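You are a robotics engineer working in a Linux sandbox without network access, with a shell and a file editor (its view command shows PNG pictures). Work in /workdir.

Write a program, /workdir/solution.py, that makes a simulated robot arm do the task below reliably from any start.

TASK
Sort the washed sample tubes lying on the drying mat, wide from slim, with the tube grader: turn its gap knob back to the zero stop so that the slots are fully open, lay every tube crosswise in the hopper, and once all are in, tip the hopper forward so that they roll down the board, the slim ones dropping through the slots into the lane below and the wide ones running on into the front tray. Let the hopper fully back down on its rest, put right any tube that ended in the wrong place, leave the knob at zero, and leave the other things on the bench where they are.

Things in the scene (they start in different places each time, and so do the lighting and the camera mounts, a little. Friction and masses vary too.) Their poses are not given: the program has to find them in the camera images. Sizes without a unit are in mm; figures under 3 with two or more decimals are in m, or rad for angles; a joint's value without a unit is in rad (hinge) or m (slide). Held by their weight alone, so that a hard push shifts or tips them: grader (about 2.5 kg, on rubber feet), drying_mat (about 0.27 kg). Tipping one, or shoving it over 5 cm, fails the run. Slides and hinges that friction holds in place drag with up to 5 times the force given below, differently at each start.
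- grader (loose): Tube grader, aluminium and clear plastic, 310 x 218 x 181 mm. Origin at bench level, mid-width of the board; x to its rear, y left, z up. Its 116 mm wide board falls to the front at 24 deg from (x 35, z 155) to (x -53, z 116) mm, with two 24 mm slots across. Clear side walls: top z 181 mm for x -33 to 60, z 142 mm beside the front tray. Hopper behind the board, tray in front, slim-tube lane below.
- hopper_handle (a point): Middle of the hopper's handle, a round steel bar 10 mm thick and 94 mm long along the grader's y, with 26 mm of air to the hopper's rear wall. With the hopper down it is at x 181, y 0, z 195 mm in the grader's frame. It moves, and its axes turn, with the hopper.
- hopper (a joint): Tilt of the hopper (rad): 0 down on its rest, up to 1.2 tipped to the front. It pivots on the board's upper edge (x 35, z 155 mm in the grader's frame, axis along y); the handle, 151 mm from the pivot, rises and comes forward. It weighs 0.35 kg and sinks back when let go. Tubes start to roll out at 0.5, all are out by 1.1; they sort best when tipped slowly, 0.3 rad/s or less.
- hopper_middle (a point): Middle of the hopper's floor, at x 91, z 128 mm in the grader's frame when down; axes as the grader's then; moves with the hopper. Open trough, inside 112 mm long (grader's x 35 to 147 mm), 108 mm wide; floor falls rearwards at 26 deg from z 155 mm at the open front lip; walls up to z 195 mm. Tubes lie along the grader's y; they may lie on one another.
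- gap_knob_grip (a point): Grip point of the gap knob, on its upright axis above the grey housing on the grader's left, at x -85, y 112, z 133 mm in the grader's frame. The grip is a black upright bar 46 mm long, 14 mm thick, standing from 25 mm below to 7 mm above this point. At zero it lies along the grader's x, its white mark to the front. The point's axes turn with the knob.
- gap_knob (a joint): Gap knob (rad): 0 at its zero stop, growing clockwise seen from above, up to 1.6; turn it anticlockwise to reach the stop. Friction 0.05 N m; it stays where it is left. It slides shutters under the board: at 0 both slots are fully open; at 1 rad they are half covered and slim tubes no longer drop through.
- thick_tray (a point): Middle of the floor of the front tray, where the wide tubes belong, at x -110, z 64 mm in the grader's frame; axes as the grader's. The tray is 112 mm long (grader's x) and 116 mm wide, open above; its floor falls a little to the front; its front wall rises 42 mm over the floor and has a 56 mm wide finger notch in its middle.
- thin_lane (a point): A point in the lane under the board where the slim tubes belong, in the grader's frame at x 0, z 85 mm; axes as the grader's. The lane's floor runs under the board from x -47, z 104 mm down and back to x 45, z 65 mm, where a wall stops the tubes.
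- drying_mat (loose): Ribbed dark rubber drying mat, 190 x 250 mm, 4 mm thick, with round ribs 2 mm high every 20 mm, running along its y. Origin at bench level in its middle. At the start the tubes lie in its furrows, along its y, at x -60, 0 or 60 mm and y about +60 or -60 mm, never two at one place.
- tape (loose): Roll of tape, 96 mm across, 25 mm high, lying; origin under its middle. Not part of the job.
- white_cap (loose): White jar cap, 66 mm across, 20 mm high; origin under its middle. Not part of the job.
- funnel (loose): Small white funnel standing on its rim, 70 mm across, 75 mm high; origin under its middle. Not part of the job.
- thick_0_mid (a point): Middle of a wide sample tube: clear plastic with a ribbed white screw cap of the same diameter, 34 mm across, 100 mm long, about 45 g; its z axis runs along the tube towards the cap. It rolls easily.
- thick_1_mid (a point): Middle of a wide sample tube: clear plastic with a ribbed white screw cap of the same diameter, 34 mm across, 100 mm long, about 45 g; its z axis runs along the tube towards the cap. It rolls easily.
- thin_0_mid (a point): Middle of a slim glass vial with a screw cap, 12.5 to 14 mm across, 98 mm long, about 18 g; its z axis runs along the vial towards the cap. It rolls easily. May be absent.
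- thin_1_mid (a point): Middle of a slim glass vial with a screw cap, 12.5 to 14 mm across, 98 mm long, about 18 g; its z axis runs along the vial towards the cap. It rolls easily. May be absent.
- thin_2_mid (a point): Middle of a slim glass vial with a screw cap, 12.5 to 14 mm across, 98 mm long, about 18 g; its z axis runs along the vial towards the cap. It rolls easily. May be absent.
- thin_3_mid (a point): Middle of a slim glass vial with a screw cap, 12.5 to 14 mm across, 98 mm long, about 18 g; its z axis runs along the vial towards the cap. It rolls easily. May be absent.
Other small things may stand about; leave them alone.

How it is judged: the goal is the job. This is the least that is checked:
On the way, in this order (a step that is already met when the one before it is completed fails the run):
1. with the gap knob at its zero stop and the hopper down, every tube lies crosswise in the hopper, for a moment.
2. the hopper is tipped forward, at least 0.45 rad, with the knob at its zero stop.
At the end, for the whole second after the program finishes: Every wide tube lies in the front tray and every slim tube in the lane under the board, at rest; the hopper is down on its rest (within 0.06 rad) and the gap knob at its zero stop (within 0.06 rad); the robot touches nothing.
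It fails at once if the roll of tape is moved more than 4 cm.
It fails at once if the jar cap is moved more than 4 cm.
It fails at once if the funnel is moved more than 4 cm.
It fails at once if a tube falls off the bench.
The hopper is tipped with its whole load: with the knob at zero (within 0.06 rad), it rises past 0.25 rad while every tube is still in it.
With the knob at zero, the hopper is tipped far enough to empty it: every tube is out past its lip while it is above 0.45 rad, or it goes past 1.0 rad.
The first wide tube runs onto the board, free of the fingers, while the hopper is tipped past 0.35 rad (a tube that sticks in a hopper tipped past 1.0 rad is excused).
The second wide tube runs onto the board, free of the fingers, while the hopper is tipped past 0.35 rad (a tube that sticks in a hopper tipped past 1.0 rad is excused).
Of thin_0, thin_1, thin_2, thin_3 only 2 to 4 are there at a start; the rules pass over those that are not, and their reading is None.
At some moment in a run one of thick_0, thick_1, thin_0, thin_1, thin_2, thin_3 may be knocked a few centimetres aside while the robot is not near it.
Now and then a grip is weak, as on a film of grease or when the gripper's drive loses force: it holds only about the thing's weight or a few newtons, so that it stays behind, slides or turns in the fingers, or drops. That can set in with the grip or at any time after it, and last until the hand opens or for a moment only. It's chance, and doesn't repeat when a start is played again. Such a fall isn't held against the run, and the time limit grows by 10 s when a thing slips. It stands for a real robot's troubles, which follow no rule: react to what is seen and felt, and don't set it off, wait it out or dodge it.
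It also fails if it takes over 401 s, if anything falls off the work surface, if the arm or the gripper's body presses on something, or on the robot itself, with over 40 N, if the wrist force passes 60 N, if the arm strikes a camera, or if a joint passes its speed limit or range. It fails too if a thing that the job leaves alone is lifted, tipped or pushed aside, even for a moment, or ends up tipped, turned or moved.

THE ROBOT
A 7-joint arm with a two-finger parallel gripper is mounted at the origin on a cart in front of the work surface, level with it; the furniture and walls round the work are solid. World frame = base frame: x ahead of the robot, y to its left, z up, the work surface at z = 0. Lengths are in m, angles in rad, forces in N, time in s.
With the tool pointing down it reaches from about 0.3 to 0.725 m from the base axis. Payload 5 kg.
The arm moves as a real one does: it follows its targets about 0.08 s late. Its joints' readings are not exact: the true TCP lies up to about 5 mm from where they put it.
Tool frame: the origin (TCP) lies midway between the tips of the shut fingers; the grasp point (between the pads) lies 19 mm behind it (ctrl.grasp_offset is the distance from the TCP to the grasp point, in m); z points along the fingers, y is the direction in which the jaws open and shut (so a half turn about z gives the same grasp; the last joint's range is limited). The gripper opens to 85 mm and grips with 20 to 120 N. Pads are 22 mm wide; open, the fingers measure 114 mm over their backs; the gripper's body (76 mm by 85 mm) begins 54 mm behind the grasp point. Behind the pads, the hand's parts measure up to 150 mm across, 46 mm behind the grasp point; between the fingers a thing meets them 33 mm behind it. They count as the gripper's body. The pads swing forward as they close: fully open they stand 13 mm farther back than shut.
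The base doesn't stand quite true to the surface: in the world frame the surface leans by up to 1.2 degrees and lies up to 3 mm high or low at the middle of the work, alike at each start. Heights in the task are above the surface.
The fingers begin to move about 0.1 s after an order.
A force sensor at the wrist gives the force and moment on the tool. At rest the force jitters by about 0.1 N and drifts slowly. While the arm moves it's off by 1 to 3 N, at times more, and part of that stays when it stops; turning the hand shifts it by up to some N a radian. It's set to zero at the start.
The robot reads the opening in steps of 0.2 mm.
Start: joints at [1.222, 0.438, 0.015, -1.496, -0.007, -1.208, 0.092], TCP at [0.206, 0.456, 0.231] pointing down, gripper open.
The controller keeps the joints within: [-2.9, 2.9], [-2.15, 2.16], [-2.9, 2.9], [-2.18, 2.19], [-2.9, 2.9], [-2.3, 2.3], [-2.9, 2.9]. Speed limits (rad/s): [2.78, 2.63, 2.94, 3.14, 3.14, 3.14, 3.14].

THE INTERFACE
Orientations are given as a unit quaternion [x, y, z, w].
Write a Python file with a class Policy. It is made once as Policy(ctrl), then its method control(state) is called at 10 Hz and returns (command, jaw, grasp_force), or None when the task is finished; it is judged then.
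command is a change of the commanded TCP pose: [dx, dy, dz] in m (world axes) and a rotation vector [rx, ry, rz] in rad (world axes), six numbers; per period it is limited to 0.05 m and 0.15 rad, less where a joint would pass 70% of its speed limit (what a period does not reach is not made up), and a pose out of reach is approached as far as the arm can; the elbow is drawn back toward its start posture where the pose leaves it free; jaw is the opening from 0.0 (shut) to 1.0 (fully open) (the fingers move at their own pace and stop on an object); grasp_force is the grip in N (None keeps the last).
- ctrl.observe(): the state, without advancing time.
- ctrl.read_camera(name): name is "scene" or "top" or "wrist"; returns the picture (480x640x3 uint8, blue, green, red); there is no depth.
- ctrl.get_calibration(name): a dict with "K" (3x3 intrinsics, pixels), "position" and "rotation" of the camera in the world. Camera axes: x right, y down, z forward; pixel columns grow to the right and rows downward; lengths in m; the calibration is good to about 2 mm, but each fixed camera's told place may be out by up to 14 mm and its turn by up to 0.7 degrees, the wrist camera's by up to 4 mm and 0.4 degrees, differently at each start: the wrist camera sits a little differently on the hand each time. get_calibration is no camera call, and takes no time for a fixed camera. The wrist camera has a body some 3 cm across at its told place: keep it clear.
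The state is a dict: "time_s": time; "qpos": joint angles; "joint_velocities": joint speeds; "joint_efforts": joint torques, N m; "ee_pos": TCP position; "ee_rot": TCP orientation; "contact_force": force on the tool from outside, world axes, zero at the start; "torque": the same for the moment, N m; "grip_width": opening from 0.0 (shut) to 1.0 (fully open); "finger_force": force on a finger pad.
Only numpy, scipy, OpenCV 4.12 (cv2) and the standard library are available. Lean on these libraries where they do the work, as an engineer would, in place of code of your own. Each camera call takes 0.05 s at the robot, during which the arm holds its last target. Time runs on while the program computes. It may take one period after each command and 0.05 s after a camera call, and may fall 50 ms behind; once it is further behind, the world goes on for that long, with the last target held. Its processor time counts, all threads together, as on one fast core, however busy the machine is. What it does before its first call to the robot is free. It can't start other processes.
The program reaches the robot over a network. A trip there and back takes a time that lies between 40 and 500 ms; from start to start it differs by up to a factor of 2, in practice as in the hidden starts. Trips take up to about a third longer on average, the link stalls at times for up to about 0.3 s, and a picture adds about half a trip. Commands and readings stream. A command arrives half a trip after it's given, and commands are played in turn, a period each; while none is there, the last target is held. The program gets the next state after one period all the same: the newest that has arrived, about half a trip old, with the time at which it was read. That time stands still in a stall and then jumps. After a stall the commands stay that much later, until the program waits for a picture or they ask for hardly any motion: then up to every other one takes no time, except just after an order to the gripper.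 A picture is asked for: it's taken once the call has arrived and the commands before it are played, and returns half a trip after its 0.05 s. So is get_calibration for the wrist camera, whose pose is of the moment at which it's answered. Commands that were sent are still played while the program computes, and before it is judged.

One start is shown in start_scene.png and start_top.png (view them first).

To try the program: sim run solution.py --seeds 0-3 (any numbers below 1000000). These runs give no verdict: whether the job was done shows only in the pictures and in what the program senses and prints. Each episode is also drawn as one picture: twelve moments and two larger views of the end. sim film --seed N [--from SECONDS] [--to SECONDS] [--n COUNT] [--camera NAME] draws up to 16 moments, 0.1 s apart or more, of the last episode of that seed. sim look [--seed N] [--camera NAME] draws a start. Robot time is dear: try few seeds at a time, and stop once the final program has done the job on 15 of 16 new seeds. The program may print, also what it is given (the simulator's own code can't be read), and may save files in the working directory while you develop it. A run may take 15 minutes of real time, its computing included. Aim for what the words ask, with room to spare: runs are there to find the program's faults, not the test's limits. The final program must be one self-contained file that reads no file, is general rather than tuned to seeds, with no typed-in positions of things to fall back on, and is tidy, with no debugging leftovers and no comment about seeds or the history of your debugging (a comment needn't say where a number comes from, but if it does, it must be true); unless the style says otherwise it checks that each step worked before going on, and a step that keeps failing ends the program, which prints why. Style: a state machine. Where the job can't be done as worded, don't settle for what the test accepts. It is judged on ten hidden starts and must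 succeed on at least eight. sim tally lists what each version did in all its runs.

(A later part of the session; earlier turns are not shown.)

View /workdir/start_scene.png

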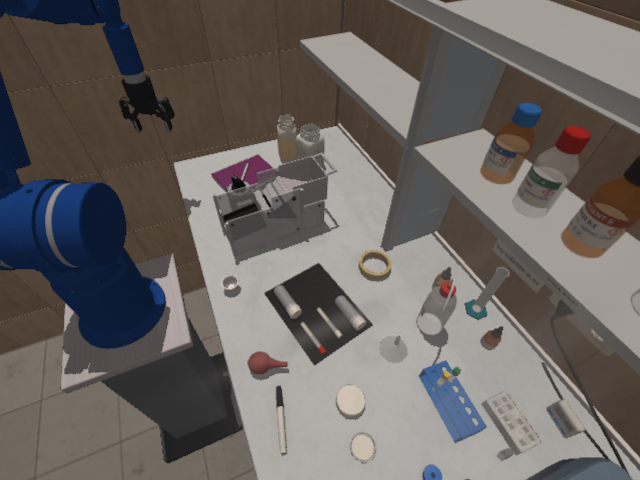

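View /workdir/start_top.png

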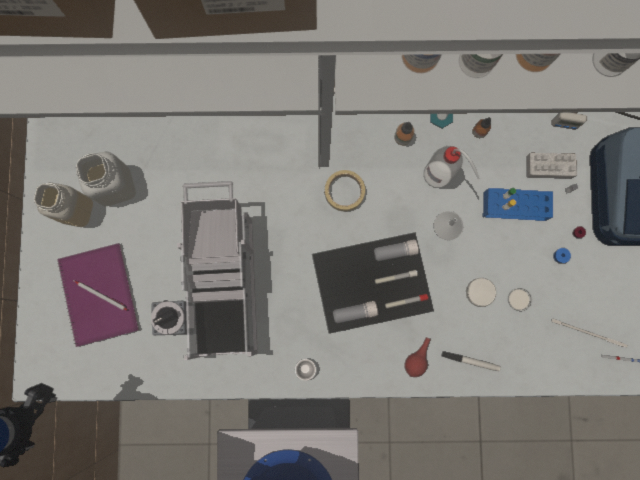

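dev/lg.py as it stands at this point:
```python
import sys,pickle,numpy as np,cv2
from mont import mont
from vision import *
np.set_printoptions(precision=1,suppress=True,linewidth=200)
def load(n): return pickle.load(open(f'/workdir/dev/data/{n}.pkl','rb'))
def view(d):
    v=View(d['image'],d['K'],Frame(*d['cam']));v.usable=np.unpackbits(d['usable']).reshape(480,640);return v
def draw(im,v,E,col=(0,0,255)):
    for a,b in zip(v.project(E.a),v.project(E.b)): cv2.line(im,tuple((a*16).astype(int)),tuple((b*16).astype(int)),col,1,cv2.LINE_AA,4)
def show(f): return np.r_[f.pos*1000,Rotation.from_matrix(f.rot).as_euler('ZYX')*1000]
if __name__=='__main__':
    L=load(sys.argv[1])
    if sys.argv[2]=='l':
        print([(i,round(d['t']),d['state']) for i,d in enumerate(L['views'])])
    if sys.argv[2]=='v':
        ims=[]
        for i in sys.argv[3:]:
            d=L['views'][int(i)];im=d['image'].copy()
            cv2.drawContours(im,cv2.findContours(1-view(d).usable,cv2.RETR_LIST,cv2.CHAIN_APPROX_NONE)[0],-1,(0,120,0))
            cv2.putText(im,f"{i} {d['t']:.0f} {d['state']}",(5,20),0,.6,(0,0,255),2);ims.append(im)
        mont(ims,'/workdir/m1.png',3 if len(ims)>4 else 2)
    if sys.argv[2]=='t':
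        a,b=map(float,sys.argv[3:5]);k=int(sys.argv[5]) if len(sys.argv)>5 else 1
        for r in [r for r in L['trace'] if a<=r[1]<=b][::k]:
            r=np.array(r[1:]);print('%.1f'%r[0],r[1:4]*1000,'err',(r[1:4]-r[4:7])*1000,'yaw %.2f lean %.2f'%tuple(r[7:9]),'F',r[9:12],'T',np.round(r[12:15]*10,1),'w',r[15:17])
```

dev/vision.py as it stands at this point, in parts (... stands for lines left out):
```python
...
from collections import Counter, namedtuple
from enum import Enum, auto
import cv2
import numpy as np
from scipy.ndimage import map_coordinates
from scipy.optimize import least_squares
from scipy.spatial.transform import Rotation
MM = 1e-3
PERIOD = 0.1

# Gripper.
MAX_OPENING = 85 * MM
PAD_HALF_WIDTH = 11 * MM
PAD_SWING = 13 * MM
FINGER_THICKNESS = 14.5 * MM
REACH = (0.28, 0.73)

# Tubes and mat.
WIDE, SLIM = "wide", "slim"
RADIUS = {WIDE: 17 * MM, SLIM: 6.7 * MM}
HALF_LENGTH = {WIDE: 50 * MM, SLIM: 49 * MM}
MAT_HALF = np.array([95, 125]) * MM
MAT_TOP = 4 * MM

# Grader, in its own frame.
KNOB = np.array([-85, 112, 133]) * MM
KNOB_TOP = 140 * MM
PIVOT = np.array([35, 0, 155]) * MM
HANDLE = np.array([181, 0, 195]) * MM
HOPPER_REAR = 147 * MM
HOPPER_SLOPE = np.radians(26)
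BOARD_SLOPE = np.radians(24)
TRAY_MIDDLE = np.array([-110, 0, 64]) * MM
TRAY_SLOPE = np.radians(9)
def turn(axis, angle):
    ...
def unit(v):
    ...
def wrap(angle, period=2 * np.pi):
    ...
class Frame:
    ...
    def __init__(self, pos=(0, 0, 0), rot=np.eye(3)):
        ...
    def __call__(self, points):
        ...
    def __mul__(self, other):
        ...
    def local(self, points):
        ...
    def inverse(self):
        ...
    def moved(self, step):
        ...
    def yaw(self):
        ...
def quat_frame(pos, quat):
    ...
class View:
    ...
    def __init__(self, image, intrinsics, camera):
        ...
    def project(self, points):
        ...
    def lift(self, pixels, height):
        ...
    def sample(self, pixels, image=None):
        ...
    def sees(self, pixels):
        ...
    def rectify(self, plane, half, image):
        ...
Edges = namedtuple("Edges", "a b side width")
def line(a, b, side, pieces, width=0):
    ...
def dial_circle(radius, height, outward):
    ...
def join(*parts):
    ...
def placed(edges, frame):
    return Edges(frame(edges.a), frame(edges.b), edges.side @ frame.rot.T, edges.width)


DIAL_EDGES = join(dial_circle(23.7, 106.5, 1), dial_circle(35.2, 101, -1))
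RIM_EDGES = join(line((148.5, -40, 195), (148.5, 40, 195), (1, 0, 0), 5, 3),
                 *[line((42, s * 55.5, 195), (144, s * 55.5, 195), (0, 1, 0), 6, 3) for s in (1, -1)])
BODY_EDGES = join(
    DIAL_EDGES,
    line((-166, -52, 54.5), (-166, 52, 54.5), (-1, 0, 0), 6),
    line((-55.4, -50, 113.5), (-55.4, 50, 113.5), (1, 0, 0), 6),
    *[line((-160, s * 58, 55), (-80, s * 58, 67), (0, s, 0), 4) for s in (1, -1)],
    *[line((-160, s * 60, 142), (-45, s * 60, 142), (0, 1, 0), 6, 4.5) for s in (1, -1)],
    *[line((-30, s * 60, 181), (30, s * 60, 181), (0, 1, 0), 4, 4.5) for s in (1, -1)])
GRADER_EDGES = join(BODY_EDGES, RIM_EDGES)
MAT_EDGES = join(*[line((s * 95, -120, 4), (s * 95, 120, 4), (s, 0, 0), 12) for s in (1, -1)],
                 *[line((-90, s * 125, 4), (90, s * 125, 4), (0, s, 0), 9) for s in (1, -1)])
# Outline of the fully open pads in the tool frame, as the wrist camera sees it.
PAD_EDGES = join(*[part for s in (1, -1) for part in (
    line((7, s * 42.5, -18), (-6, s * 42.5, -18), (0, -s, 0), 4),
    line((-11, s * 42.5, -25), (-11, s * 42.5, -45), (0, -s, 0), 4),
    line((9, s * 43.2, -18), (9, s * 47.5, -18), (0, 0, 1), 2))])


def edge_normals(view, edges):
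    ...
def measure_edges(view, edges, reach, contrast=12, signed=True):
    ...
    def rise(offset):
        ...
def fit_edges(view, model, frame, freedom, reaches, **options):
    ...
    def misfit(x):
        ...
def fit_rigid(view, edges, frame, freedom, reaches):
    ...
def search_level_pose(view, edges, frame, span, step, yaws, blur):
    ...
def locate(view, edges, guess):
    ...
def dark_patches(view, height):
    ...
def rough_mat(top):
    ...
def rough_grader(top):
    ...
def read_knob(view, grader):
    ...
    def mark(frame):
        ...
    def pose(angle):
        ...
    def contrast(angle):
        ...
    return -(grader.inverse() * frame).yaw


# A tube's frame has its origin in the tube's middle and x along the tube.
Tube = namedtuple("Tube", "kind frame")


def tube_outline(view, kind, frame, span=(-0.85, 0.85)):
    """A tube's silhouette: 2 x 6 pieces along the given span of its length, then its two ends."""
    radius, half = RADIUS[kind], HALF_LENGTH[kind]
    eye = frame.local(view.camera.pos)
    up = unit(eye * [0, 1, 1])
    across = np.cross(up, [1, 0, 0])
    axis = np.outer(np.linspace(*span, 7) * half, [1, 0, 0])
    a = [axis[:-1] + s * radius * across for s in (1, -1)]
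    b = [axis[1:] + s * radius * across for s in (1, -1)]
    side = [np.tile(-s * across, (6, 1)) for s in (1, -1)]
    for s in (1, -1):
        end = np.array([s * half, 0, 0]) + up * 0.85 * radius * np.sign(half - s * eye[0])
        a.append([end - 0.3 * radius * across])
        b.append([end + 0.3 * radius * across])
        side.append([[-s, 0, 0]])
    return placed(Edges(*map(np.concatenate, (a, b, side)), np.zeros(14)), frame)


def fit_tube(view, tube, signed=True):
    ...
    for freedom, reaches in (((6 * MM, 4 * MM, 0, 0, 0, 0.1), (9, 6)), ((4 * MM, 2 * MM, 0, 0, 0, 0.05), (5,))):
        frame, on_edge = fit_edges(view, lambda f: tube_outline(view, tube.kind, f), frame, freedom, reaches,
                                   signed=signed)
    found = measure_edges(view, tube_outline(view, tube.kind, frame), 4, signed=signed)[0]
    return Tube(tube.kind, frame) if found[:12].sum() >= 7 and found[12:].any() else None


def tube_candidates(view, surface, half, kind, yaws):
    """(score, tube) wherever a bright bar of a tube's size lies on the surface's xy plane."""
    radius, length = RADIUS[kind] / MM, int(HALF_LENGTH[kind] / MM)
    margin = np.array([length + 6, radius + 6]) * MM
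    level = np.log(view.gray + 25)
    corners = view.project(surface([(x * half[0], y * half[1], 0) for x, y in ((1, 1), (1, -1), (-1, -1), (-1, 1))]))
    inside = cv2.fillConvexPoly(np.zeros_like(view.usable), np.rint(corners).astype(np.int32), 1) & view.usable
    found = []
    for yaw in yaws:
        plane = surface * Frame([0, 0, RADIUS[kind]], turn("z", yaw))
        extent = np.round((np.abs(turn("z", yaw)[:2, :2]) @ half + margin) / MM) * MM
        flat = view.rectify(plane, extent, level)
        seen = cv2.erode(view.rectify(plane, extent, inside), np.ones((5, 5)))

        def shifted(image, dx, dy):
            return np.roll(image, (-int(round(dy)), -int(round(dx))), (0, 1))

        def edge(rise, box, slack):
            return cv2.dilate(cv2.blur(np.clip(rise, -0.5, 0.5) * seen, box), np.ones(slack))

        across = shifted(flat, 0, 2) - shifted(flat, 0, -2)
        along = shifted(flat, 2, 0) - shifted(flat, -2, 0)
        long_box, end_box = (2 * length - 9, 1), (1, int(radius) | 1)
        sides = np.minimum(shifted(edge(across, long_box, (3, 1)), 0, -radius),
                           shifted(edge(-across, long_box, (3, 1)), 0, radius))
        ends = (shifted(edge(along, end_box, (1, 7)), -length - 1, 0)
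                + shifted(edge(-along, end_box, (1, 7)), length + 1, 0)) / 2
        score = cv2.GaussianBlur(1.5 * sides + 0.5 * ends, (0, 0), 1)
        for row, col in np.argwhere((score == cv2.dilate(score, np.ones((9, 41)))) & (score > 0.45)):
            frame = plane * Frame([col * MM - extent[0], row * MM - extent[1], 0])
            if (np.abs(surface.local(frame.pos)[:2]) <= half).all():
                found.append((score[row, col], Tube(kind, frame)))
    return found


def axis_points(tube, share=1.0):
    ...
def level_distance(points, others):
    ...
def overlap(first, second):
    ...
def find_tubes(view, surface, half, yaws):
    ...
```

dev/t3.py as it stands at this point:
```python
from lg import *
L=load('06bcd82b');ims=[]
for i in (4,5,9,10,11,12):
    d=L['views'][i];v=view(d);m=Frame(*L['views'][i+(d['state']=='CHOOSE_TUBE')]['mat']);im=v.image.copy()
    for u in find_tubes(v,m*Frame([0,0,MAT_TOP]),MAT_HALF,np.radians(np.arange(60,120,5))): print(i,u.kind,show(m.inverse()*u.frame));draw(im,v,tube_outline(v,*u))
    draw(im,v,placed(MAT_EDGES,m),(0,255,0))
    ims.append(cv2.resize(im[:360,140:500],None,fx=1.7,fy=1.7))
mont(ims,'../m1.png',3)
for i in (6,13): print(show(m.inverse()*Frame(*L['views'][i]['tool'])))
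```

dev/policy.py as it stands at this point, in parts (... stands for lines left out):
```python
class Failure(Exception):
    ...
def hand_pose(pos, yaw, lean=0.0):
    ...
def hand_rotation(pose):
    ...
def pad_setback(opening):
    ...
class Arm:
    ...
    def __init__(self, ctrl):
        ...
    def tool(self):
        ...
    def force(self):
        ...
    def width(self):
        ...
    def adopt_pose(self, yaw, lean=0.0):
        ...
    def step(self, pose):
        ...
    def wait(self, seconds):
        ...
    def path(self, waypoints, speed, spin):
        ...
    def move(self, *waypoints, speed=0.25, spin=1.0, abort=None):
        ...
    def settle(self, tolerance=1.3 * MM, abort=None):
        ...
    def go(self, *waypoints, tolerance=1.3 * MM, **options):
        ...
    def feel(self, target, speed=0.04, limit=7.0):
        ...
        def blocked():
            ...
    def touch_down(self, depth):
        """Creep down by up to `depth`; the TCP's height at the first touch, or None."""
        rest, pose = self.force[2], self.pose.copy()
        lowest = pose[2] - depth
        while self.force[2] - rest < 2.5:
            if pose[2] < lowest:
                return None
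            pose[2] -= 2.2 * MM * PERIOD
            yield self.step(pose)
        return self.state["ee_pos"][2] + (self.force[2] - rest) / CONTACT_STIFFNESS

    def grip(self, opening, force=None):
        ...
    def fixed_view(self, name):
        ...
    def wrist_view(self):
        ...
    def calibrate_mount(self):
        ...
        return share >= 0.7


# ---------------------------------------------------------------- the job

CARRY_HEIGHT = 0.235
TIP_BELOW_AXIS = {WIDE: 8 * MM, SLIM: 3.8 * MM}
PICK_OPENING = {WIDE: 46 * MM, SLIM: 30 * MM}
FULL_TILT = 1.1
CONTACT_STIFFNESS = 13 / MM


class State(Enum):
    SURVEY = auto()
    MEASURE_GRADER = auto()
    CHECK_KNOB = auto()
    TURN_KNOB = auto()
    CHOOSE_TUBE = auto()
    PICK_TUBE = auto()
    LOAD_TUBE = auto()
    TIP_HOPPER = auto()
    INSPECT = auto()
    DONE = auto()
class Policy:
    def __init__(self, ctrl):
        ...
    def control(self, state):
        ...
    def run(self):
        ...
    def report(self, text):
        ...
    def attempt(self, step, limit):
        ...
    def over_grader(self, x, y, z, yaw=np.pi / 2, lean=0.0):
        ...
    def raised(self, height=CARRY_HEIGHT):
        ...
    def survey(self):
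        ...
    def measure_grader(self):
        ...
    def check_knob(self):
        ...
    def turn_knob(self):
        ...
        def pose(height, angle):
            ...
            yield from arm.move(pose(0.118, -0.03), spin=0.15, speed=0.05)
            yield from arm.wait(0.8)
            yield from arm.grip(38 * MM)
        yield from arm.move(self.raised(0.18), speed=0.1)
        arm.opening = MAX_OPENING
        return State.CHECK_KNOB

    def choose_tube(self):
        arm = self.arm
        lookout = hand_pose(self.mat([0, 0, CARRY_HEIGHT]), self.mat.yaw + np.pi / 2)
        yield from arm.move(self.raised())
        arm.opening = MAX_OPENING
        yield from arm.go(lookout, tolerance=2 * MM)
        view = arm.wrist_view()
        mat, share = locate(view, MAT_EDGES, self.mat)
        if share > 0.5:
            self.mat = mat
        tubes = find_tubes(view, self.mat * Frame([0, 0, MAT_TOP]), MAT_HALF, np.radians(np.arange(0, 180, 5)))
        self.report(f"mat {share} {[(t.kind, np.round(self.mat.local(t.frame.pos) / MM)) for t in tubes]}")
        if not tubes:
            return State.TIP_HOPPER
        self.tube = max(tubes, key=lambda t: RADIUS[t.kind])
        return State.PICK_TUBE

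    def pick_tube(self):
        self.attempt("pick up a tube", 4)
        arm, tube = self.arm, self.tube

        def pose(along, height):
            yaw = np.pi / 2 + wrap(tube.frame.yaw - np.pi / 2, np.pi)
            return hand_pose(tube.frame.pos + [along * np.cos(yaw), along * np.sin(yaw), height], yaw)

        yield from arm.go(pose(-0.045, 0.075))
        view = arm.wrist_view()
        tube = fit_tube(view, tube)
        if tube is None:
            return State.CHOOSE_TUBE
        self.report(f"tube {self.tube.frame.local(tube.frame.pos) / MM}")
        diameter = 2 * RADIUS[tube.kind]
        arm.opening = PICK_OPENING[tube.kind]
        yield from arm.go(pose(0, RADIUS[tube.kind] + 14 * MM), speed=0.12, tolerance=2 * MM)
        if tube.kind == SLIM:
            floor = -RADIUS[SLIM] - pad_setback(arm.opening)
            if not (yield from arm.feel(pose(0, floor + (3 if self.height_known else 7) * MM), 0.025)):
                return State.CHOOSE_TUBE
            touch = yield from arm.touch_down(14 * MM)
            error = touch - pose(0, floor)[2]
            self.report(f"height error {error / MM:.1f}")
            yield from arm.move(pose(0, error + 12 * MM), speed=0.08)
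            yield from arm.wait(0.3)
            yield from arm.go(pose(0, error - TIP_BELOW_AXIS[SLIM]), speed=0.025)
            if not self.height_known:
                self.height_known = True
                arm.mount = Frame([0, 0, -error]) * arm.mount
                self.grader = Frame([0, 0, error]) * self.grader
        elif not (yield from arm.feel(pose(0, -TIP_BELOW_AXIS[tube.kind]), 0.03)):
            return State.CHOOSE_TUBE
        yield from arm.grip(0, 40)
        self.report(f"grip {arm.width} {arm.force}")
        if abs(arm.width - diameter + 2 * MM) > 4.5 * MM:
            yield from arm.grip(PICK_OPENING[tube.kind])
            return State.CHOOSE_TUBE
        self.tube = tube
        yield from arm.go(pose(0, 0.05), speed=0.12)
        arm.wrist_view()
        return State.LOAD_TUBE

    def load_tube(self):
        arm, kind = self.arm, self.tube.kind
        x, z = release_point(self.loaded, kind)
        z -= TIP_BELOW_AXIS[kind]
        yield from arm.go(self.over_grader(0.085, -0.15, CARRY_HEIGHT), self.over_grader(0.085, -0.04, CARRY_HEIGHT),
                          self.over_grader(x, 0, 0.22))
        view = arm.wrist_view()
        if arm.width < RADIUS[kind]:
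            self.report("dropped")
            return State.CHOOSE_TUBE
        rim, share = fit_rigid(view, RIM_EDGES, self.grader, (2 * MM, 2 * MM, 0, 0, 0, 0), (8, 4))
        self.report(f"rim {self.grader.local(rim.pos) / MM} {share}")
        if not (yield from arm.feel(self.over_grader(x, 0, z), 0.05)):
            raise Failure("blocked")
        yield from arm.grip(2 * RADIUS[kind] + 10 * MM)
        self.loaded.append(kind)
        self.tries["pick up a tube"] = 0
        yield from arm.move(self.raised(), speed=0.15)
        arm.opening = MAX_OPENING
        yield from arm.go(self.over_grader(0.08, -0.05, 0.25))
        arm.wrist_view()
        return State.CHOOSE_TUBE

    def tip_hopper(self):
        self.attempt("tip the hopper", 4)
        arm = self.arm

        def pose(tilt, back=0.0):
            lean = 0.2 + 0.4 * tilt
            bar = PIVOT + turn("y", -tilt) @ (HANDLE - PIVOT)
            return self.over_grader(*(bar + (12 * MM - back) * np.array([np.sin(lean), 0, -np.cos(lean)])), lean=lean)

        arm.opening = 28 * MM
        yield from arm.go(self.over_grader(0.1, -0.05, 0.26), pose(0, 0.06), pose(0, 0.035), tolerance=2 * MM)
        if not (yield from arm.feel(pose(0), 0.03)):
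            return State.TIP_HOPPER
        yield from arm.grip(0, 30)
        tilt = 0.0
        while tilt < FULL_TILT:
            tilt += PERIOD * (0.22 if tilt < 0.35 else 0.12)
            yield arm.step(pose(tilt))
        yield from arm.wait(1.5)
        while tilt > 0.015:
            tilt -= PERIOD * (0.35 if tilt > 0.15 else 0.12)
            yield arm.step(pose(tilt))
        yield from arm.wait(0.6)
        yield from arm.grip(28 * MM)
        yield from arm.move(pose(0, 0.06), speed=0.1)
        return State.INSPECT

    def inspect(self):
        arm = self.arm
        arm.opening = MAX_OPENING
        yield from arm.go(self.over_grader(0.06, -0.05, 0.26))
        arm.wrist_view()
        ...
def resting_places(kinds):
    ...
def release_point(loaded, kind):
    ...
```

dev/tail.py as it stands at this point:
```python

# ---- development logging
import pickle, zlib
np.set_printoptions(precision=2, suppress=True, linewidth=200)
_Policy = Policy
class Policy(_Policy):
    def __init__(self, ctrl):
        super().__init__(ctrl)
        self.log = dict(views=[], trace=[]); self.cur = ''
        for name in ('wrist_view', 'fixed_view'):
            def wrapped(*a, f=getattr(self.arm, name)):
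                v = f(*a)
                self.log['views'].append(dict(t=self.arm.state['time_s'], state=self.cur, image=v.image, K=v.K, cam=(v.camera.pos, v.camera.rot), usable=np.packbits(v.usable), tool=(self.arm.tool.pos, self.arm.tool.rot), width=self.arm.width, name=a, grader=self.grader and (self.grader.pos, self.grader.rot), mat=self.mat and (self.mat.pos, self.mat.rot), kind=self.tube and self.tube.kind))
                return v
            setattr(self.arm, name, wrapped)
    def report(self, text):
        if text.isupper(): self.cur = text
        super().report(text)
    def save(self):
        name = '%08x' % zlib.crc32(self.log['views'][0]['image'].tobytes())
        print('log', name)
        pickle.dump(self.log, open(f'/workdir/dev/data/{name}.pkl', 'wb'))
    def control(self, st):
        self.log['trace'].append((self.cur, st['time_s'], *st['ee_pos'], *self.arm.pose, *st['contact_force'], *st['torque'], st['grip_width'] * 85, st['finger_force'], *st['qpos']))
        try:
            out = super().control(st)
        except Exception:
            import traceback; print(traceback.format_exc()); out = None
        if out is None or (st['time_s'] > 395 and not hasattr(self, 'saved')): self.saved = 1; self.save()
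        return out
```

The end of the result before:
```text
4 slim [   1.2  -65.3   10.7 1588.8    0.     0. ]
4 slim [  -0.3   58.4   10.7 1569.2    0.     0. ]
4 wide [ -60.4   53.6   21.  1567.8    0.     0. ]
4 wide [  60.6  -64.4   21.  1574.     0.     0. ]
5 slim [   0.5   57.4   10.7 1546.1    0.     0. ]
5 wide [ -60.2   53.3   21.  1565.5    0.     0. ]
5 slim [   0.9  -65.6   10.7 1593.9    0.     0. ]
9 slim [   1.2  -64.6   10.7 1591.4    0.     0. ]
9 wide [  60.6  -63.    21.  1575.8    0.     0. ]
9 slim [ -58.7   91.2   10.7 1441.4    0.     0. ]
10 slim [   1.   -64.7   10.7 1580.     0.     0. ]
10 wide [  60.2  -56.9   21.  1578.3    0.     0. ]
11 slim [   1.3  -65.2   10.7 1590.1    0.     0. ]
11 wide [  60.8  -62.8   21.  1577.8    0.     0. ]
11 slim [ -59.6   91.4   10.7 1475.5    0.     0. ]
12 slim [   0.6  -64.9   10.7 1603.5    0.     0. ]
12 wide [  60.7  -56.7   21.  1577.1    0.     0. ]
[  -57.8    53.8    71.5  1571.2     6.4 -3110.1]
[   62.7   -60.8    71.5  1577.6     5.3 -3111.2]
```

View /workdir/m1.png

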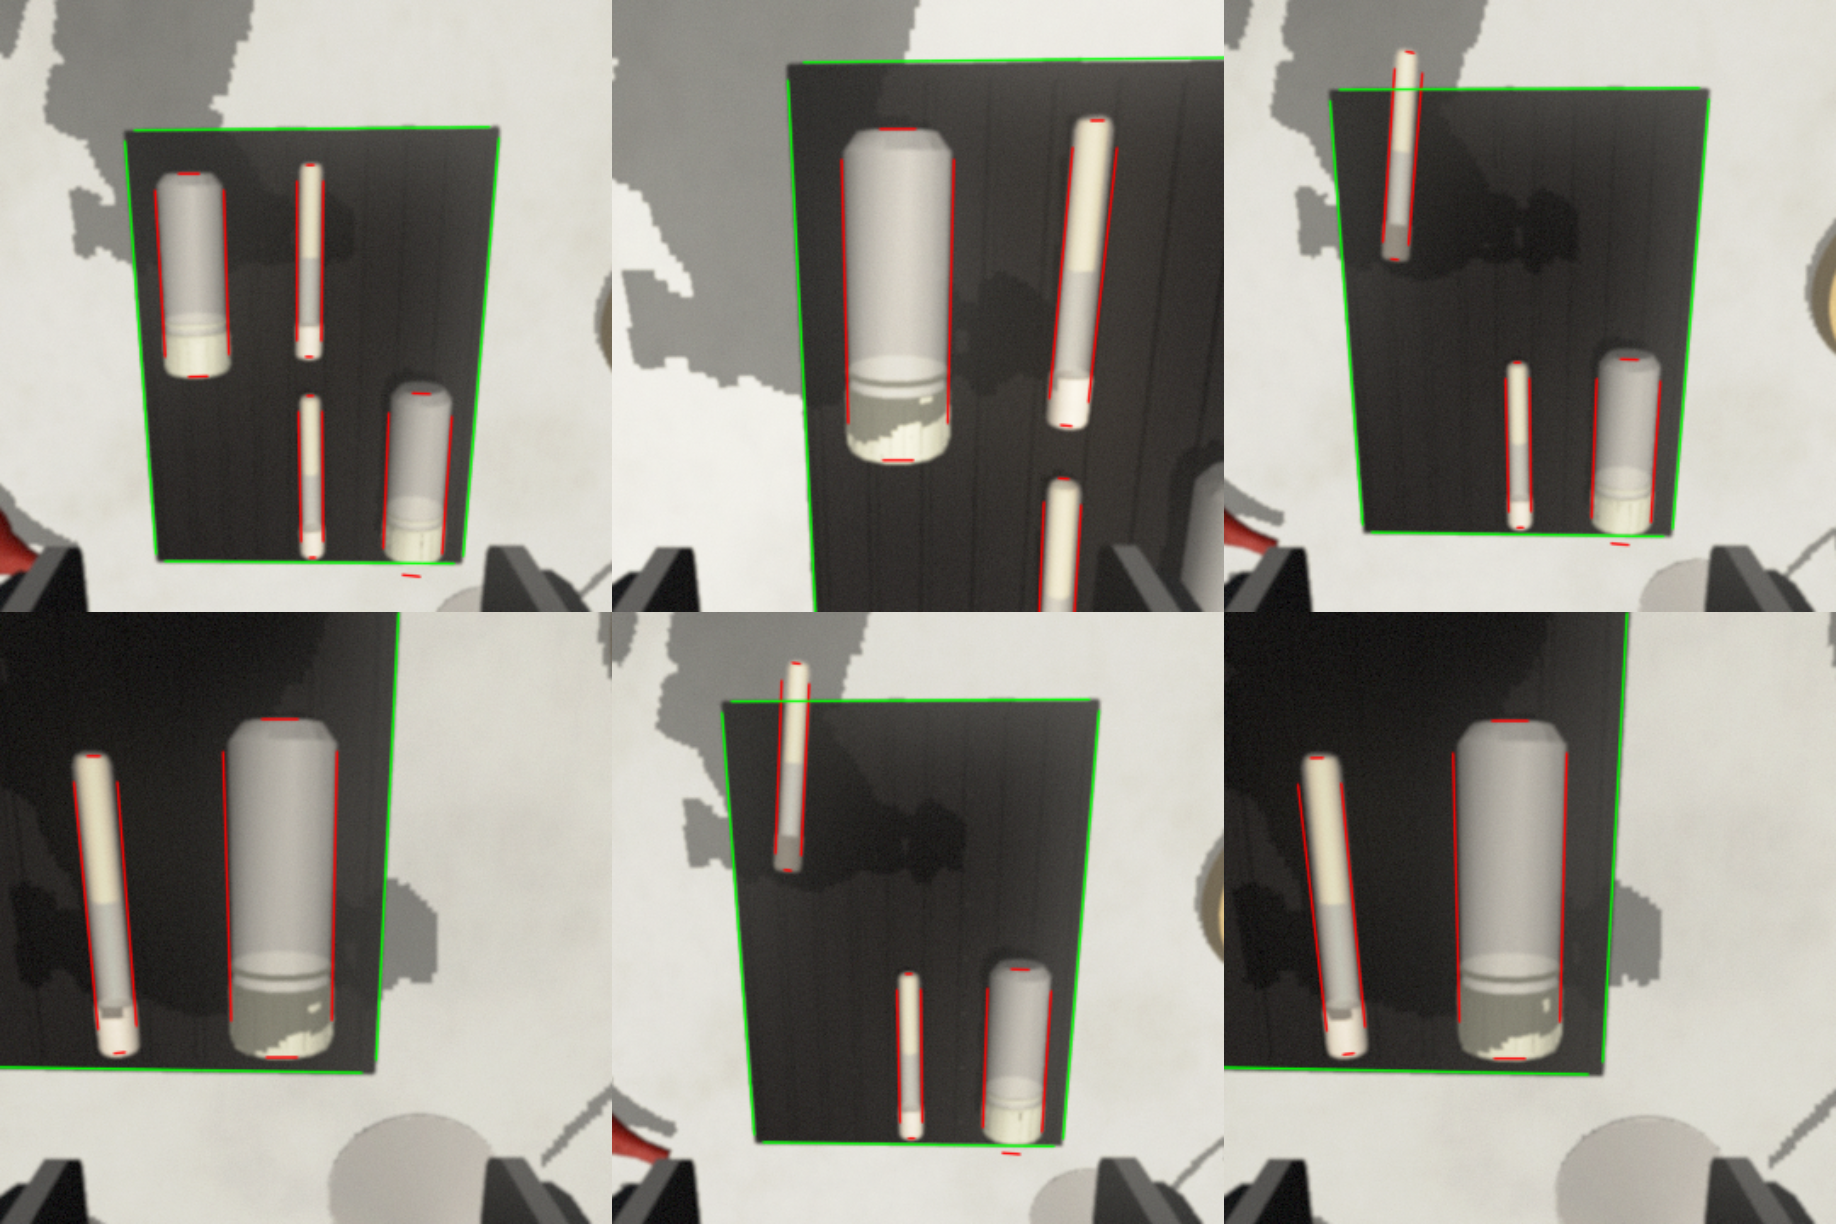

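```bash
cd /workdir/dev; python3 - <<'E'
s=open('vision.py').read()
s=s.replace("""HALF_LENGTH = {WIDE: 50 * MM, SLIM: 49 * MM}""","""BODY_RADIUS = {WIDE: 16.5 * MM, SLIM: 6 * MM}
HALF_LENGTH = {WIDE: 50 * MM, SLIM: 49.5 * MM}""")
a=s.index("def tube_outline");b=s.index("def tube_candidates")
s=s[:a]+'''def tube_sides(view, kind, frame):
    """Edge pieces along both sides of a tube's silhouette."""
    across = np.cross(unit(frame.local(view.camera.pos) * [0, 1, 1]), [1, 0, 0]) * BODY_RADIUS[kind] / MM
    return placed(join(*[line(s * across - [42, 0, 0], s * across + [42, 0, 0], -s * unit(across), 6)
                         for s in (1, -1)]), frame)


def end_contrast(view, tube, shifts):
    """For each lengthwise shift of a tube, the step up in log brightness into each of its ends."""
    radius, half = RADIUS[tube.kind], HALF_LENGTH[tube.kind]
    eye = tube.frame.local(view.camera.pos)
    up = unit(eye * [0, 1, 1])
    strip = np.outer(np.linspace(-0.3, 0.3, 5) * radius, np.cross(up, [1, 0, 0]))
    steps = []
    for s in (1, -1):
        rim = strip + up * 0.85 * radius * np.sign(half - s * eye[0])
        inner, outer = (view.sample(view.project(tube.frame(rim + np.outer(shifts + s * x, [1, 0, 0])[:, None])))
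                        for x in (half - 1.2 * MM, half + 1.2 * MM))
        steps.append(np.log((inner.mean(1) + 15) / (outer.mean(1) + 15)))
    return np.array(steps)


def centre_lengthwise(view, tube, reach):
    """The tube slid along its axis to where its ends show best, and their contrast there."""
    shifts = np.arange(-reach, reach, 0.25 * MM)
    score = np.abs(end_contrast(view, tube, shifts)).sum(0)
    return Tube(tube.kind, tube.frame * Frame([shifts[score.argmax()], 0, 0])), score.max()


def fit_tube(view, tube, signed=True):
    """Refine a lying tube's place and heading; None if its outline isn't there."""
    def sides(frame):
        return tube_sides(view, tube.kind, frame)

    frame, _ = fit_edges(view, sides, tube.frame, (0, 3 * MM, 0, 0, 0, 0.08), (7, 6), signed=signed)
    tube, contrast = centre_lengthwise(view, Tube(tube.kind, frame), 10 * MM)
    found = measure_edges(view, sides(tube.frame), 4, signed=signed)[0]
    return tube if found.sum() >= 7 and contrast > 0.3 else None


'''+s[b:]
s=s.replace("radius, length = RADIUS[kind] / MM","radius, length = BODY_RADIUS[kind] / MM")
open('vision.py','w').write(s)
E
cat > t3.py <<'E'
from lg import *
ims=[]
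for n,idx in (('06bcd82b',(4,5,9,10,11,12)),('0214616a',(4,5,10))):
  L=load(n)
  for i in idx:
    d=L['views'][i];v=view(d);m=Frame(*L['views'][i+(d['state']=='CHOOSE_TUBE')]['mat']);im=v.image.copy()
    for u in find_tubes(v,m*Frame([0,0,MAT_TOP]),MAT_HALF,np.radians(np.arange(60,120,5))): print(i,u.kind,show(m.inverse()*u.frame));draw(im,v,tube_sides(v,*u))
    ims.append(cv2.resize(im[:360,140:500],None,fx=1.7,fy=1.7))
  d=L['views'][0];v=view(d);m=rough_mat(v);print('top',[(u.kind,show(m.inverse()*u.frame)[:2]) for u in find_tubes(v,m*Frame([0,0,MAT_TOP]),MAT_HALF,np.radians([84,87,90,93,96]))])
  for d in L['views']:
    if d['width']<.04:
        v=view(d);T=Frame(*d['tool']);k=d['kind'];u,c=centre_lengthwise(v,Tube(k,T*Frame([0,0,-(.008 if k==WIDE else .0038)])),.015);print(d['state'],k,T.local(u.frame.pos)*1000,c, np.abs(end_contrast(v,Tube(k,T*Frame([0,0,-(.008 if k==WIDE else .0038)])),np.arange(-15,15,.25)*MM)).argmax(1)*.25-15)
mont(ims,'../m1.png',3)
E
python3 t3.py
```

```text
4 slim [  -0.2   57.8   10.7 1561.7    0.     0. ]
4 slim [   1.3  -65.3   10.7 1589.1    0.     0. ]
4 wide [ -60.4   53.    21.  1570.8    0.     0. ]
4 wide [  60.6  -57.2   21.  1572.8    0.     0. ]
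5 slim [   0.2   56.8   10.7 1559.6    0.     0. ]
5 wide [ -60.3   52.2   21.  1565.3    0.     0. ]
5 slim [   1.   -66.    10.7 1584.5    0.     0. ]
9 slim [   1.1  -65.3   10.7 1586.8    0.     0. ]
9 wide [  60.7  -56.5   21.  1572.3    0.     0. ]
9 slim [ -59.2   91.    10.7 1459.9    0.     0. ]
10 slim [   0.6  -65.8   10.7 1587.8    0.     0. ]
10 wide [  60.5  -57.    21.  1573.     0.     0. ]
11 slim [   1.5  -65.5   10.7 1584.5    0.     0. ]
11 wide [  60.9  -56.5   21.  1573.2    0.     0. ]
11 slim [ -59.1   91.    10.7 1459.3    0.     0. ]
12 slim [   1.   -65.8   10.7 1586.8    0.     0. ]
12 wide [  61.   -57.3   21.  1572.7    0.     0. ]
top [('slim', array([-0.3, 56.8])), ('slim', array([  1.2, -65.8])), ('wide', array([-59.8,  51.2])), ('wide', array([ 60.3, -57.3]))]
PICK_TUBE wide [-0.3 -0.  -8. ] 1.8389906 [-1.5  0.2]
LOAD_TUBE wide [ 0.3 -0.  -8. ] 1.6738698 [-7.5  0.2]
PICK_TUBE wide [ 0.3  0.  -8. ] 2.0126698 [4.2 0.2]
LOAD_TUBE wide [ 0. -0. -8.] 1.6015246 [-0.8  0.2]
4 slim [  60.5   57.5   10.7 1566.5    0.     0. ]
4 slim [  -0.3   59.3   10.7 1570.1    0.     0. ]
4 wide [ -61.3   64.8   21.  1557.     0.     0. ]
4 slim [   0.4  -66.3   10.7 1576.3    0.     0. ]
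4 slim [ -59.4  -67.    10.7 1586.8    0.     0. ]
4 wide [  60.7  -60.3   21.  1549.9    0.     0. ]
5 slim [  -0.1   59.    10.7 1558.1    0.     0. ]
5 slim [  60.7   57.    10.7 1566.9    0.     0. ]
5 wide [ -61.4   63.7   21.  1561.5    0.     0. ]
5 slim [   0.3  -67.5   10.7 1578.4    0.     0. ]
5 slim [ -59.6  -68.7   10.7 1587.9    0.     0. ]
10 slim [  61.4   57.    10.7 1566.8    0.     0. ]
10 wide [  60.7  -62.5   21.  1553.4    0.     0. ]
top [('slim', array([  0.5, -65.5])), ('slim', array([ 0. , 60.3])), ('slim', array([60.5, 59. ])), ('slim', array([-59.1, -66. ])), ('wide', array([-60.8,  64.3])), ('wide', array([ 61., -60.]))]
PICK_TUBE slim [-1.5 -0.  -3.8] 1.5422974 [ -1.5 -15. ]
LOAD_TUBE slim [-5.   0.  -3.8] 0.96389383 [-2.2 -5.2]
```

```bash
cd /workdir/dev; python3 - <<'E'
s=open('vision.py').read()
s=s.replace("42.5, -18), (-6, s * 42.5, -18)","42.5, -19), (-6, s * 42.5, -19)").replace("(9, s * 43.2, -18), (9, s * 47.5, -18)","(9, s * 43.2, -19), (9, s * 47.5, -19)")
s=s.replace("FINGER_THICKNESS = 14.5 * MM","TIP_THICKNESS = 7 * MM")
open('vision.py','w').write(s)
s=open('policy.py').read()
s=s.replace("pose[2] -= 2.2 * MM * PERIOD","pose[2] -= CREEP_SPEED * PERIOD")
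s=s.replace("PICK_OPENING = {WIDE: 46 * MM, SLIM: 30 * MM}","FINGER_ROOM = {WIDE: 6.5 * MM, SLIM: 9 * MM}\nCREEP_SPEED = 3 * MM\nALL_YAWS = np.radians(np.arange(0, 180, 5))")
s=s.replace("class State(Enum):",'''# Where the hand's axis goes in the tube's frame, how far the tips go below the tube's axis,
# the opening, and the least room between a finger and a tube on the way down.
Grasp = namedtuple("Grasp", "along across depth opening room")


def plan_grasp(tube, others):
    """The grasp of a tube that leaves the fingers most room between it and its neighbours."""
    radius = BODY_RADIUS[tube.kind]
    neighbours = [(tube.frame.local(axis_points(other)), BODY_RADIUS[other.kind]) for other in others]
    plans = []
    for along in np.array([0, 8, -8, 16, -16, 24, -24]) * MM:
        for depth in (TIP_BELOW_AXIS[tube.kind], 2.5 * MM):
            room = {1: FINGER_ROOM[tube.kind], -1: FINGER_ROOM[tube.kind]}
            for points, other_radius in neighbours:
                beside = (np.abs(points[:, 0] - along) < PAD_HALF_WIDTH + 5 * MM)
                for _, y, z in points[beside & (points[:, 2] + other_radius > -depth - MM)]:
                    side = 1 if y > 0 else -1
                    gap = abs(y) - radius - other_radius - TIP_THICKNESS
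                    room[side] = min(room[side], max(gap / 2, -3 * MM))
            least = min(room.values())
            left, right = (min(room[s], least + 4 * MM) for s in (1, -1))
            cost = -min(least, 3 * MM) + 0.04 * abs(along) + 0.3 * (TIP_BELOW_AXIS[tube.kind] - depth)
            plans.append((cost, Grasp(along, (left - right) / 2, depth, 2 * radius + left + right - MM, least)))
    return min(plans)[1]


class State(Enum):''')
a=s.index("    def choose_tube");b=s.index("    def tip_hopper")
s=s[:a]+'''    def choose_tube(self):
        arm = self.arm
        lookout = hand_pose(self.mat([0, 0, CARRY_HEIGHT]), self.mat.yaw + np.pi / 2)
        if arm.pose[2] < 0.2:
            yield from arm.move(self.raised())
        arm.opening = MAX_OPENING
        yield from arm.go(lookout, tolerance=2.5 * MM)
        view = arm.wrist_view()
        mat, share = locate(view, MAT_EDGES, self.mat)
        if share > 0.5:
            self.mat = mat
        self.surface = self.mat * Frame([0, 0, MAT_TOP])
        tubes = find_tubes(view, self.surface, MAT_HALF, ALL_YAWS)
        self.report(f"mat {share} {[(t.kind, np.round(self.mat.local(t.frame.pos) / MM)) for t in tubes]}")
        if not tubes:
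            return State.TIP_HOPPER
        self.tube = max(tubes, key=lambda t: (RADIUS[t.kind], plan_grasp(t, [o for o in tubes if o is not t]).room))
        return State.PICK_TUBE

    def pick_tube(self):
        self.attempt("pick up a tube", 5)
        arm, tube = self.arm, self.tube

        def facing(tube):
            flip = np.pi * (np.sin(tube.frame.yaw) < 0)
            return Tube(tube.kind, tube.frame * Frame(rot=turn("z", flip)))

        def pose(along, across, height):
            return hand_pose(tube.frame([along, across, 0]) + [0, 0, height], tube.frame.yaw)

        tube = facing(tube)
        yield from arm.go(pose(-0.045, 0, 0.075), tolerance=1.8 * MM)
        nearby = find_tubes(arm.wrist_view(), self.surface, MAT_HALF, ALL_YAWS)
        same = [t for t in nearby if t.kind == tube.kind and np.linalg.norm(t.frame.pos - tube.frame.pos) < 0.015]
        if not same:
            return State.CHOOSE_TUBE
        tube = facing(same[0])
        grasp = plan_grasp(tube, [t for t in nearby if t is not same[0]])
        self.report(f"tube {self.tube.frame.local(tube.frame.pos) / MM} {np.array(grasp) / MM}")
        self.tube, self.grasp = tube, grasp

        def at(height):
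            return pose(grasp.along, grasp.across, height)

        arm.opening = grasp.opening
        radius, tight = RADIUS[tube.kind], grasp.room < 2.5 * MM
        yield from arm.go(at(radius + 10 * MM), speed=0.12, tolerance=1.5 * MM)
        error = 0.0
        if tube.kind == SLIM and (tight or not self.height_known):
            floor = -radius - pad_setback(grasp.opening)
            if not (yield from arm.feel(at(radius + MM if tight else floor + 5 * MM), 0.02)):
                return State.CHOOSE_TUBE
            touch = yield from arm.touch_down(arm.pose[2] - at(floor - 7 * MM)[2])
            yield from arm.move(self.raised(arm.pose[2] + 14 * MM), speed=0.08)
            yield from arm.wait(0.3)
            if touch is None or touch > at(floor + 5 * MM)[2]:
                return State.CHOOSE_TUBE
            error = touch - at(floor)[2]
            self.report(f"height error {error / MM:.1f}")
            if not self.height_known and not tight:
                self.height_known = True
                arm.mount = Frame([0, 0, -error]) * arm.mount
                self.grader = Frame([0, 0, error]) * self.grader
        if not (yield from arm.feel(at(error - grasp.depth), 0.008 if tight else 0.03)):
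            return State.CHOOSE_TUBE
        yield from arm.grip(0, 40)
        self.report(f"grip {arm.width / MM} {arm.force}")
        if not self.holding():
            yield from arm.grip(grasp.opening)
            return State.CHOOSE_TUBE
        self.overhang = self.measure_overhang(arm.wrist_view())
        yield from arm.move(at(0.045), speed=0.12)
        return State.LOAD_TUBE

    def holding(self):
        return abs(self.arm.width - 2 * BODY_RADIUS[self.tube.kind] + MM) < 3 * MM

    def measure_overhang(self, view):
        """How far the held tube's middle lies along the tool's x, by the end that the camera sees."""
        shifts = np.arange(-8, 8, 0.25) * MM - self.grasp.along
        held = Tube(self.tube.kind, self.arm.tool * Frame([0, 0, -self.grasp.depth]))
        contrast = end_contrast(view, held, shifts)[0]
        self.report(f"overhang {shifts[contrast.argmax()] / MM} {contrast.max()}")
        return shifts[contrast.argmax()] if contrast.max() > 0.6 else -self.grasp.along

    def load_tube(self):
        arm, kind = self.arm, self.tube.kind
        x, z = release_point(self.loaded, kind)
        y = -self.overhang
        yield from arm.go(self.over_grader(0.085, -0.15, CARRY_HEIGHT), self.over_grader(0.085, -0.04, CARRY_HEIGHT),
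                          self.over_grader(x, y, 0.215), tolerance=1.5 * MM)
        view = arm.wrist_view()
        if not self.holding():
            self.report("dropped")
            return State.CHOOSE_TUBE
        grader, share = fit_rigid(view, GRADER_EDGES, self.grader, (MM, MM, 0, 0, 0, 0), (7, 4, 3))
        self.report(f"rim {self.grader.local(grader.pos) / MM} {share}")
        self.grader = grader
        if not (yield from arm.feel(self.over_grader(x, y, z - self.grasp.depth), 0.045, 5)):
            raise Failure("blocked")
        yield from arm.grip(2 * RADIUS[kind] + 8 * MM)
        self.loaded.append(kind)
        self.tries["pick up a tube"] = 0
        yield from arm.move(self.raised(), speed=0.15)
        arm.opening = MAX_OPENING
        yield from arm.go(self.over_grader(0.08, -0.05, 0.25), tolerance=3 * MM)
        arm.wrist_view()
        return State.CHOOSE_TUBE

'''+s[b:]
open('policy.py','w').write(s)
s=open('tail.py').read()
s=s.replace("        if text.isupper(): self.cur = text\n","        if text.isupper():\n            self.cur = text\n            if text in ('PICK_TUBE', 'LOAD_TUBE', 'CHOOSE_TUBE'): return\n")
s=s.replace("if out is None or (","if len(self.log['trace']) % 100 == 0: self.save(0)\n        if out is None or (").replace("def save(self):","def save(self, say=1):").replace("        print('log', name)","        if say or len(self.log['trace']) == 100: print('log', name)")
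open('tail.py','w').write(s)
E
cat vision.py policy.py tail.py > run.py; cd ..; time sim run dev/run.py --seeds 1-2
```

```text
seed 1: ran (156.35 s, 3.57 s of it while the program computed)
  peaks (forces smoothed over 0.04 s; joint_speed as a share of its limit): {'wrist_N': 26.63, 'joint_speed': 0.4}
  printed:
       0.2 s  SURVEY
       0.2 s  MEASURE_GRADER
       5.6 s  grader 0.7640449438202247
       5.6 s  CHECK_KNOB
       9.4 s  knob 1.1535824865034705 0.875 [-0.  0. -0.]
       9.4 s  TURN_KNOB
    log 06bcd82b
      21.1 s  CHECK_KNOB
      23.7 s  knob 0.016844256836468573 0.9375 [ 0.  0. -0.]
      27.6 s  mat 1.0 [('slim', array([-0., 58., 11.])), ('slim', array([  1., -66.,  11.])), ('wide', array([-60.,  53.,  21.])), ('wide', array([ 60., -57.,  21.]))]
      30.3 s  tube [-1.   -0.65 -0.  ] [ 0.   0.   8.  45.   6.5]
      35.2 s  grip 32.42142857142857 [ 1.84  1.3  12.48]
      35.9 s  overhang -1.0 0.6723223328590393
      40.8 s  rim [ 0.44  2.01 -0.  ] 0.3707865168539326
      50.3 s  mat 1.0 [('slim', array([  1., -65.,  11.])), ('wide', array([ 61., -56.,  21.])), ('slim', array([-59.,  91.,  11.]))]
      53.3 s  tube [-0.75  0.27 -0.  ] [ 0.   0.   8.  45.   6.5]
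      58.2 s  grip 32.239285714285714 [1.82 0.1  2.94]
      58.8 s  overhang -0.75 0.7163339257240295
      64.3 s  rim [ 0.54  0.02 -0.  ] 0.33707865168539325
      73.5 s  mat 1.0 [('slim', array([  1., -66.,  11.])), ('slim', array([-59.,  91.,  11.]))]
      76.3 s  tube [-0.01 -0.45  0.  ] [ 0.   0.   3.8 29.   9. ]
      83.5 s  height error -0.7
      86.8 s  grip 10.382142857142854 [-1.2   1.54  8.76]
      87.3 s  overhang -0.75 1.2281113862991333
      93.2 s  rim [ 0.07 -0.1  -0.  ] 0.449438202247191
     102.7 s  mat 1.0 [('slim', array([-59.,  91.,  11.]))]
     105.8 s  tube [-1.21 -1.84  0.  ] [ 0.   0.   3.8 29.   9. ]
     111.0 s  grip 10.382142857142854 [0.57 0.24 0.66]
     111.6 s  overhang -1.25 0.31536659598350525
     117.4 s  rim [-0.15  0.08  0.  ] 0.449438202247191
     126.9 s  mat 1.0 []
     126.9 s  TIP_HOPPER
     149.4 s  INSPECT
    log 06bcd82b
seed 2: ran (169.67 s, 6.83 s of it while the program computed)
  peaks (forces smoothed over 0.04 s; joint_speed as a share of its limit): {'wrist_N': 28.29, 'joint_speed': 0.42}
  printed:
       0.2 s  SURVEY
       0.2 s  MEASURE_GRADER
       6.3 s  grader 0.7865168539325843
       6.3 s  CHECK_KNOB
      10.7 s  knob 0.6193535280705662 0.84375 [-0. -0.  0.]
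      10.7 s  TURN_KNOB
    log 73b912c0
      21.2 s  CHECK_KNOB
      24.1 s  knob 0.01446995599806153 0.84375 [-0. -0.  0.]
      27.8 s  mat 0.9523809523809523 [('slim', array([ 0., 61., 11.])), ('slim', array([-60., -61.,  11.])), ('slim', array([61., 64., 11.])), ('wide', array([  0., -62.,  21.])), ('wide', array([ 60., -67.,  21.]))]
      30.6 s  tube [-0.  -0.6 -0. ] [ 0.   0.   8.  45.   6.5]
      35.6 s  grip 32.42142857142857 [ 0.72  0.55 11.98]
      36.1 s  overhang -1.75 1.079360842704773
      41.5 s  rim [-0.03  0.59  0.  ] 0.5393258426966292
      50.6 s  mat 0.9761904761904762 [('slim', array([ 0., 61., 11.])), ('slim', array([61., 64., 11.])), ('slim', array([-60., -61.,  11.])), ('wide', array([ 60., -67.,  21.]))]
      53.6 s  tube [-0.01  0.58 -0.  ] [ 0.   0.   8.  45.   6.5]
      58.6 s  grip 32.42142857142857 [-1.11  2.64 13.08]
      59.3 s  overhang -1.75 1.0947810411453247
      64.4 s  rim [ 0.04 -0.04  0.  ] 0.5168539325842697
      73.5 s  mat 1.0 [('slim', array([20., 61., 11.])), ('slim', array([-60., -61.,  11.])), ('slim', array([-0., 61., 11.]))]
      76.6 s  tube [-2.   0.2  0. ] [ 0.   0.   3.8 29.   9. ]
      83.6 s  height error -0.0
      85.8 s  grip 10.200000000000001 [-0.65  1.21  8.17]
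      86.4 s  overhang 0.75 1.342839241027832
      92.0 s  rim [ 0.26 -0.19  0.  ] 0.6179775280898876
     101.0 s  mat 1.0 [('slim', array([20., 60., 11.])), ('slim', array([-0., 61., 11.]))]
     103.7 s  tube [1.5  0.44 0.  ] [ 0.   -2.    3.8  16.23  0.61]
     114.1 s  mat 1.0 [('slim', array([20., 61., 11.])), ('slim', array([-0., 61., 11.]))]
     117.2 s  tube [-2.74  1.79  0.  ] [ 0.   -2.    3.8  16.21  0.61]
     127.4 s  mat 1.0 [('slim', array([20., 60., 11.])), ('slim', array([-0., 61., 11.]))]
     130.3 s  tube [-1.99  1.63  0.  ] [ 0.   -2.    3.8  16.38  0.69]
     141.1 s  mat 1.0 [('slim', array([20., 61., 11.])), ('slim', array([ 0., 61., 11.]))]
     143.8 s  tube [-2.74  1.46  0.  ] [ 0.   -2.    3.8  16.18  0.59]
     154.3 s  mat 1.0 [('slim', array([20., 60., 11.])), ('slim', array([-0., 61., 11.]))]
     157.1 s  tube [-1.74  1.55  0.  ] [ 0.   -2.    3.8  16.03  0.51]
     167.8 s  mat 1.0 [('slim', array([20., 60., 11.])), ('slim', array([-0., 60., 11.]))]
     167.8 s  giving up in PICK_TUBE: could not pick up a tube in 5 tries
    log 73b912c0
seed 1 drawn, picture: /workdir/pics/film_11_1.png
seed 2 drawn, picture: /workdir/pics/film_11_2.png
2 run

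real	2m56.861s
user	0m0.030s
sys	0m0.008s
```

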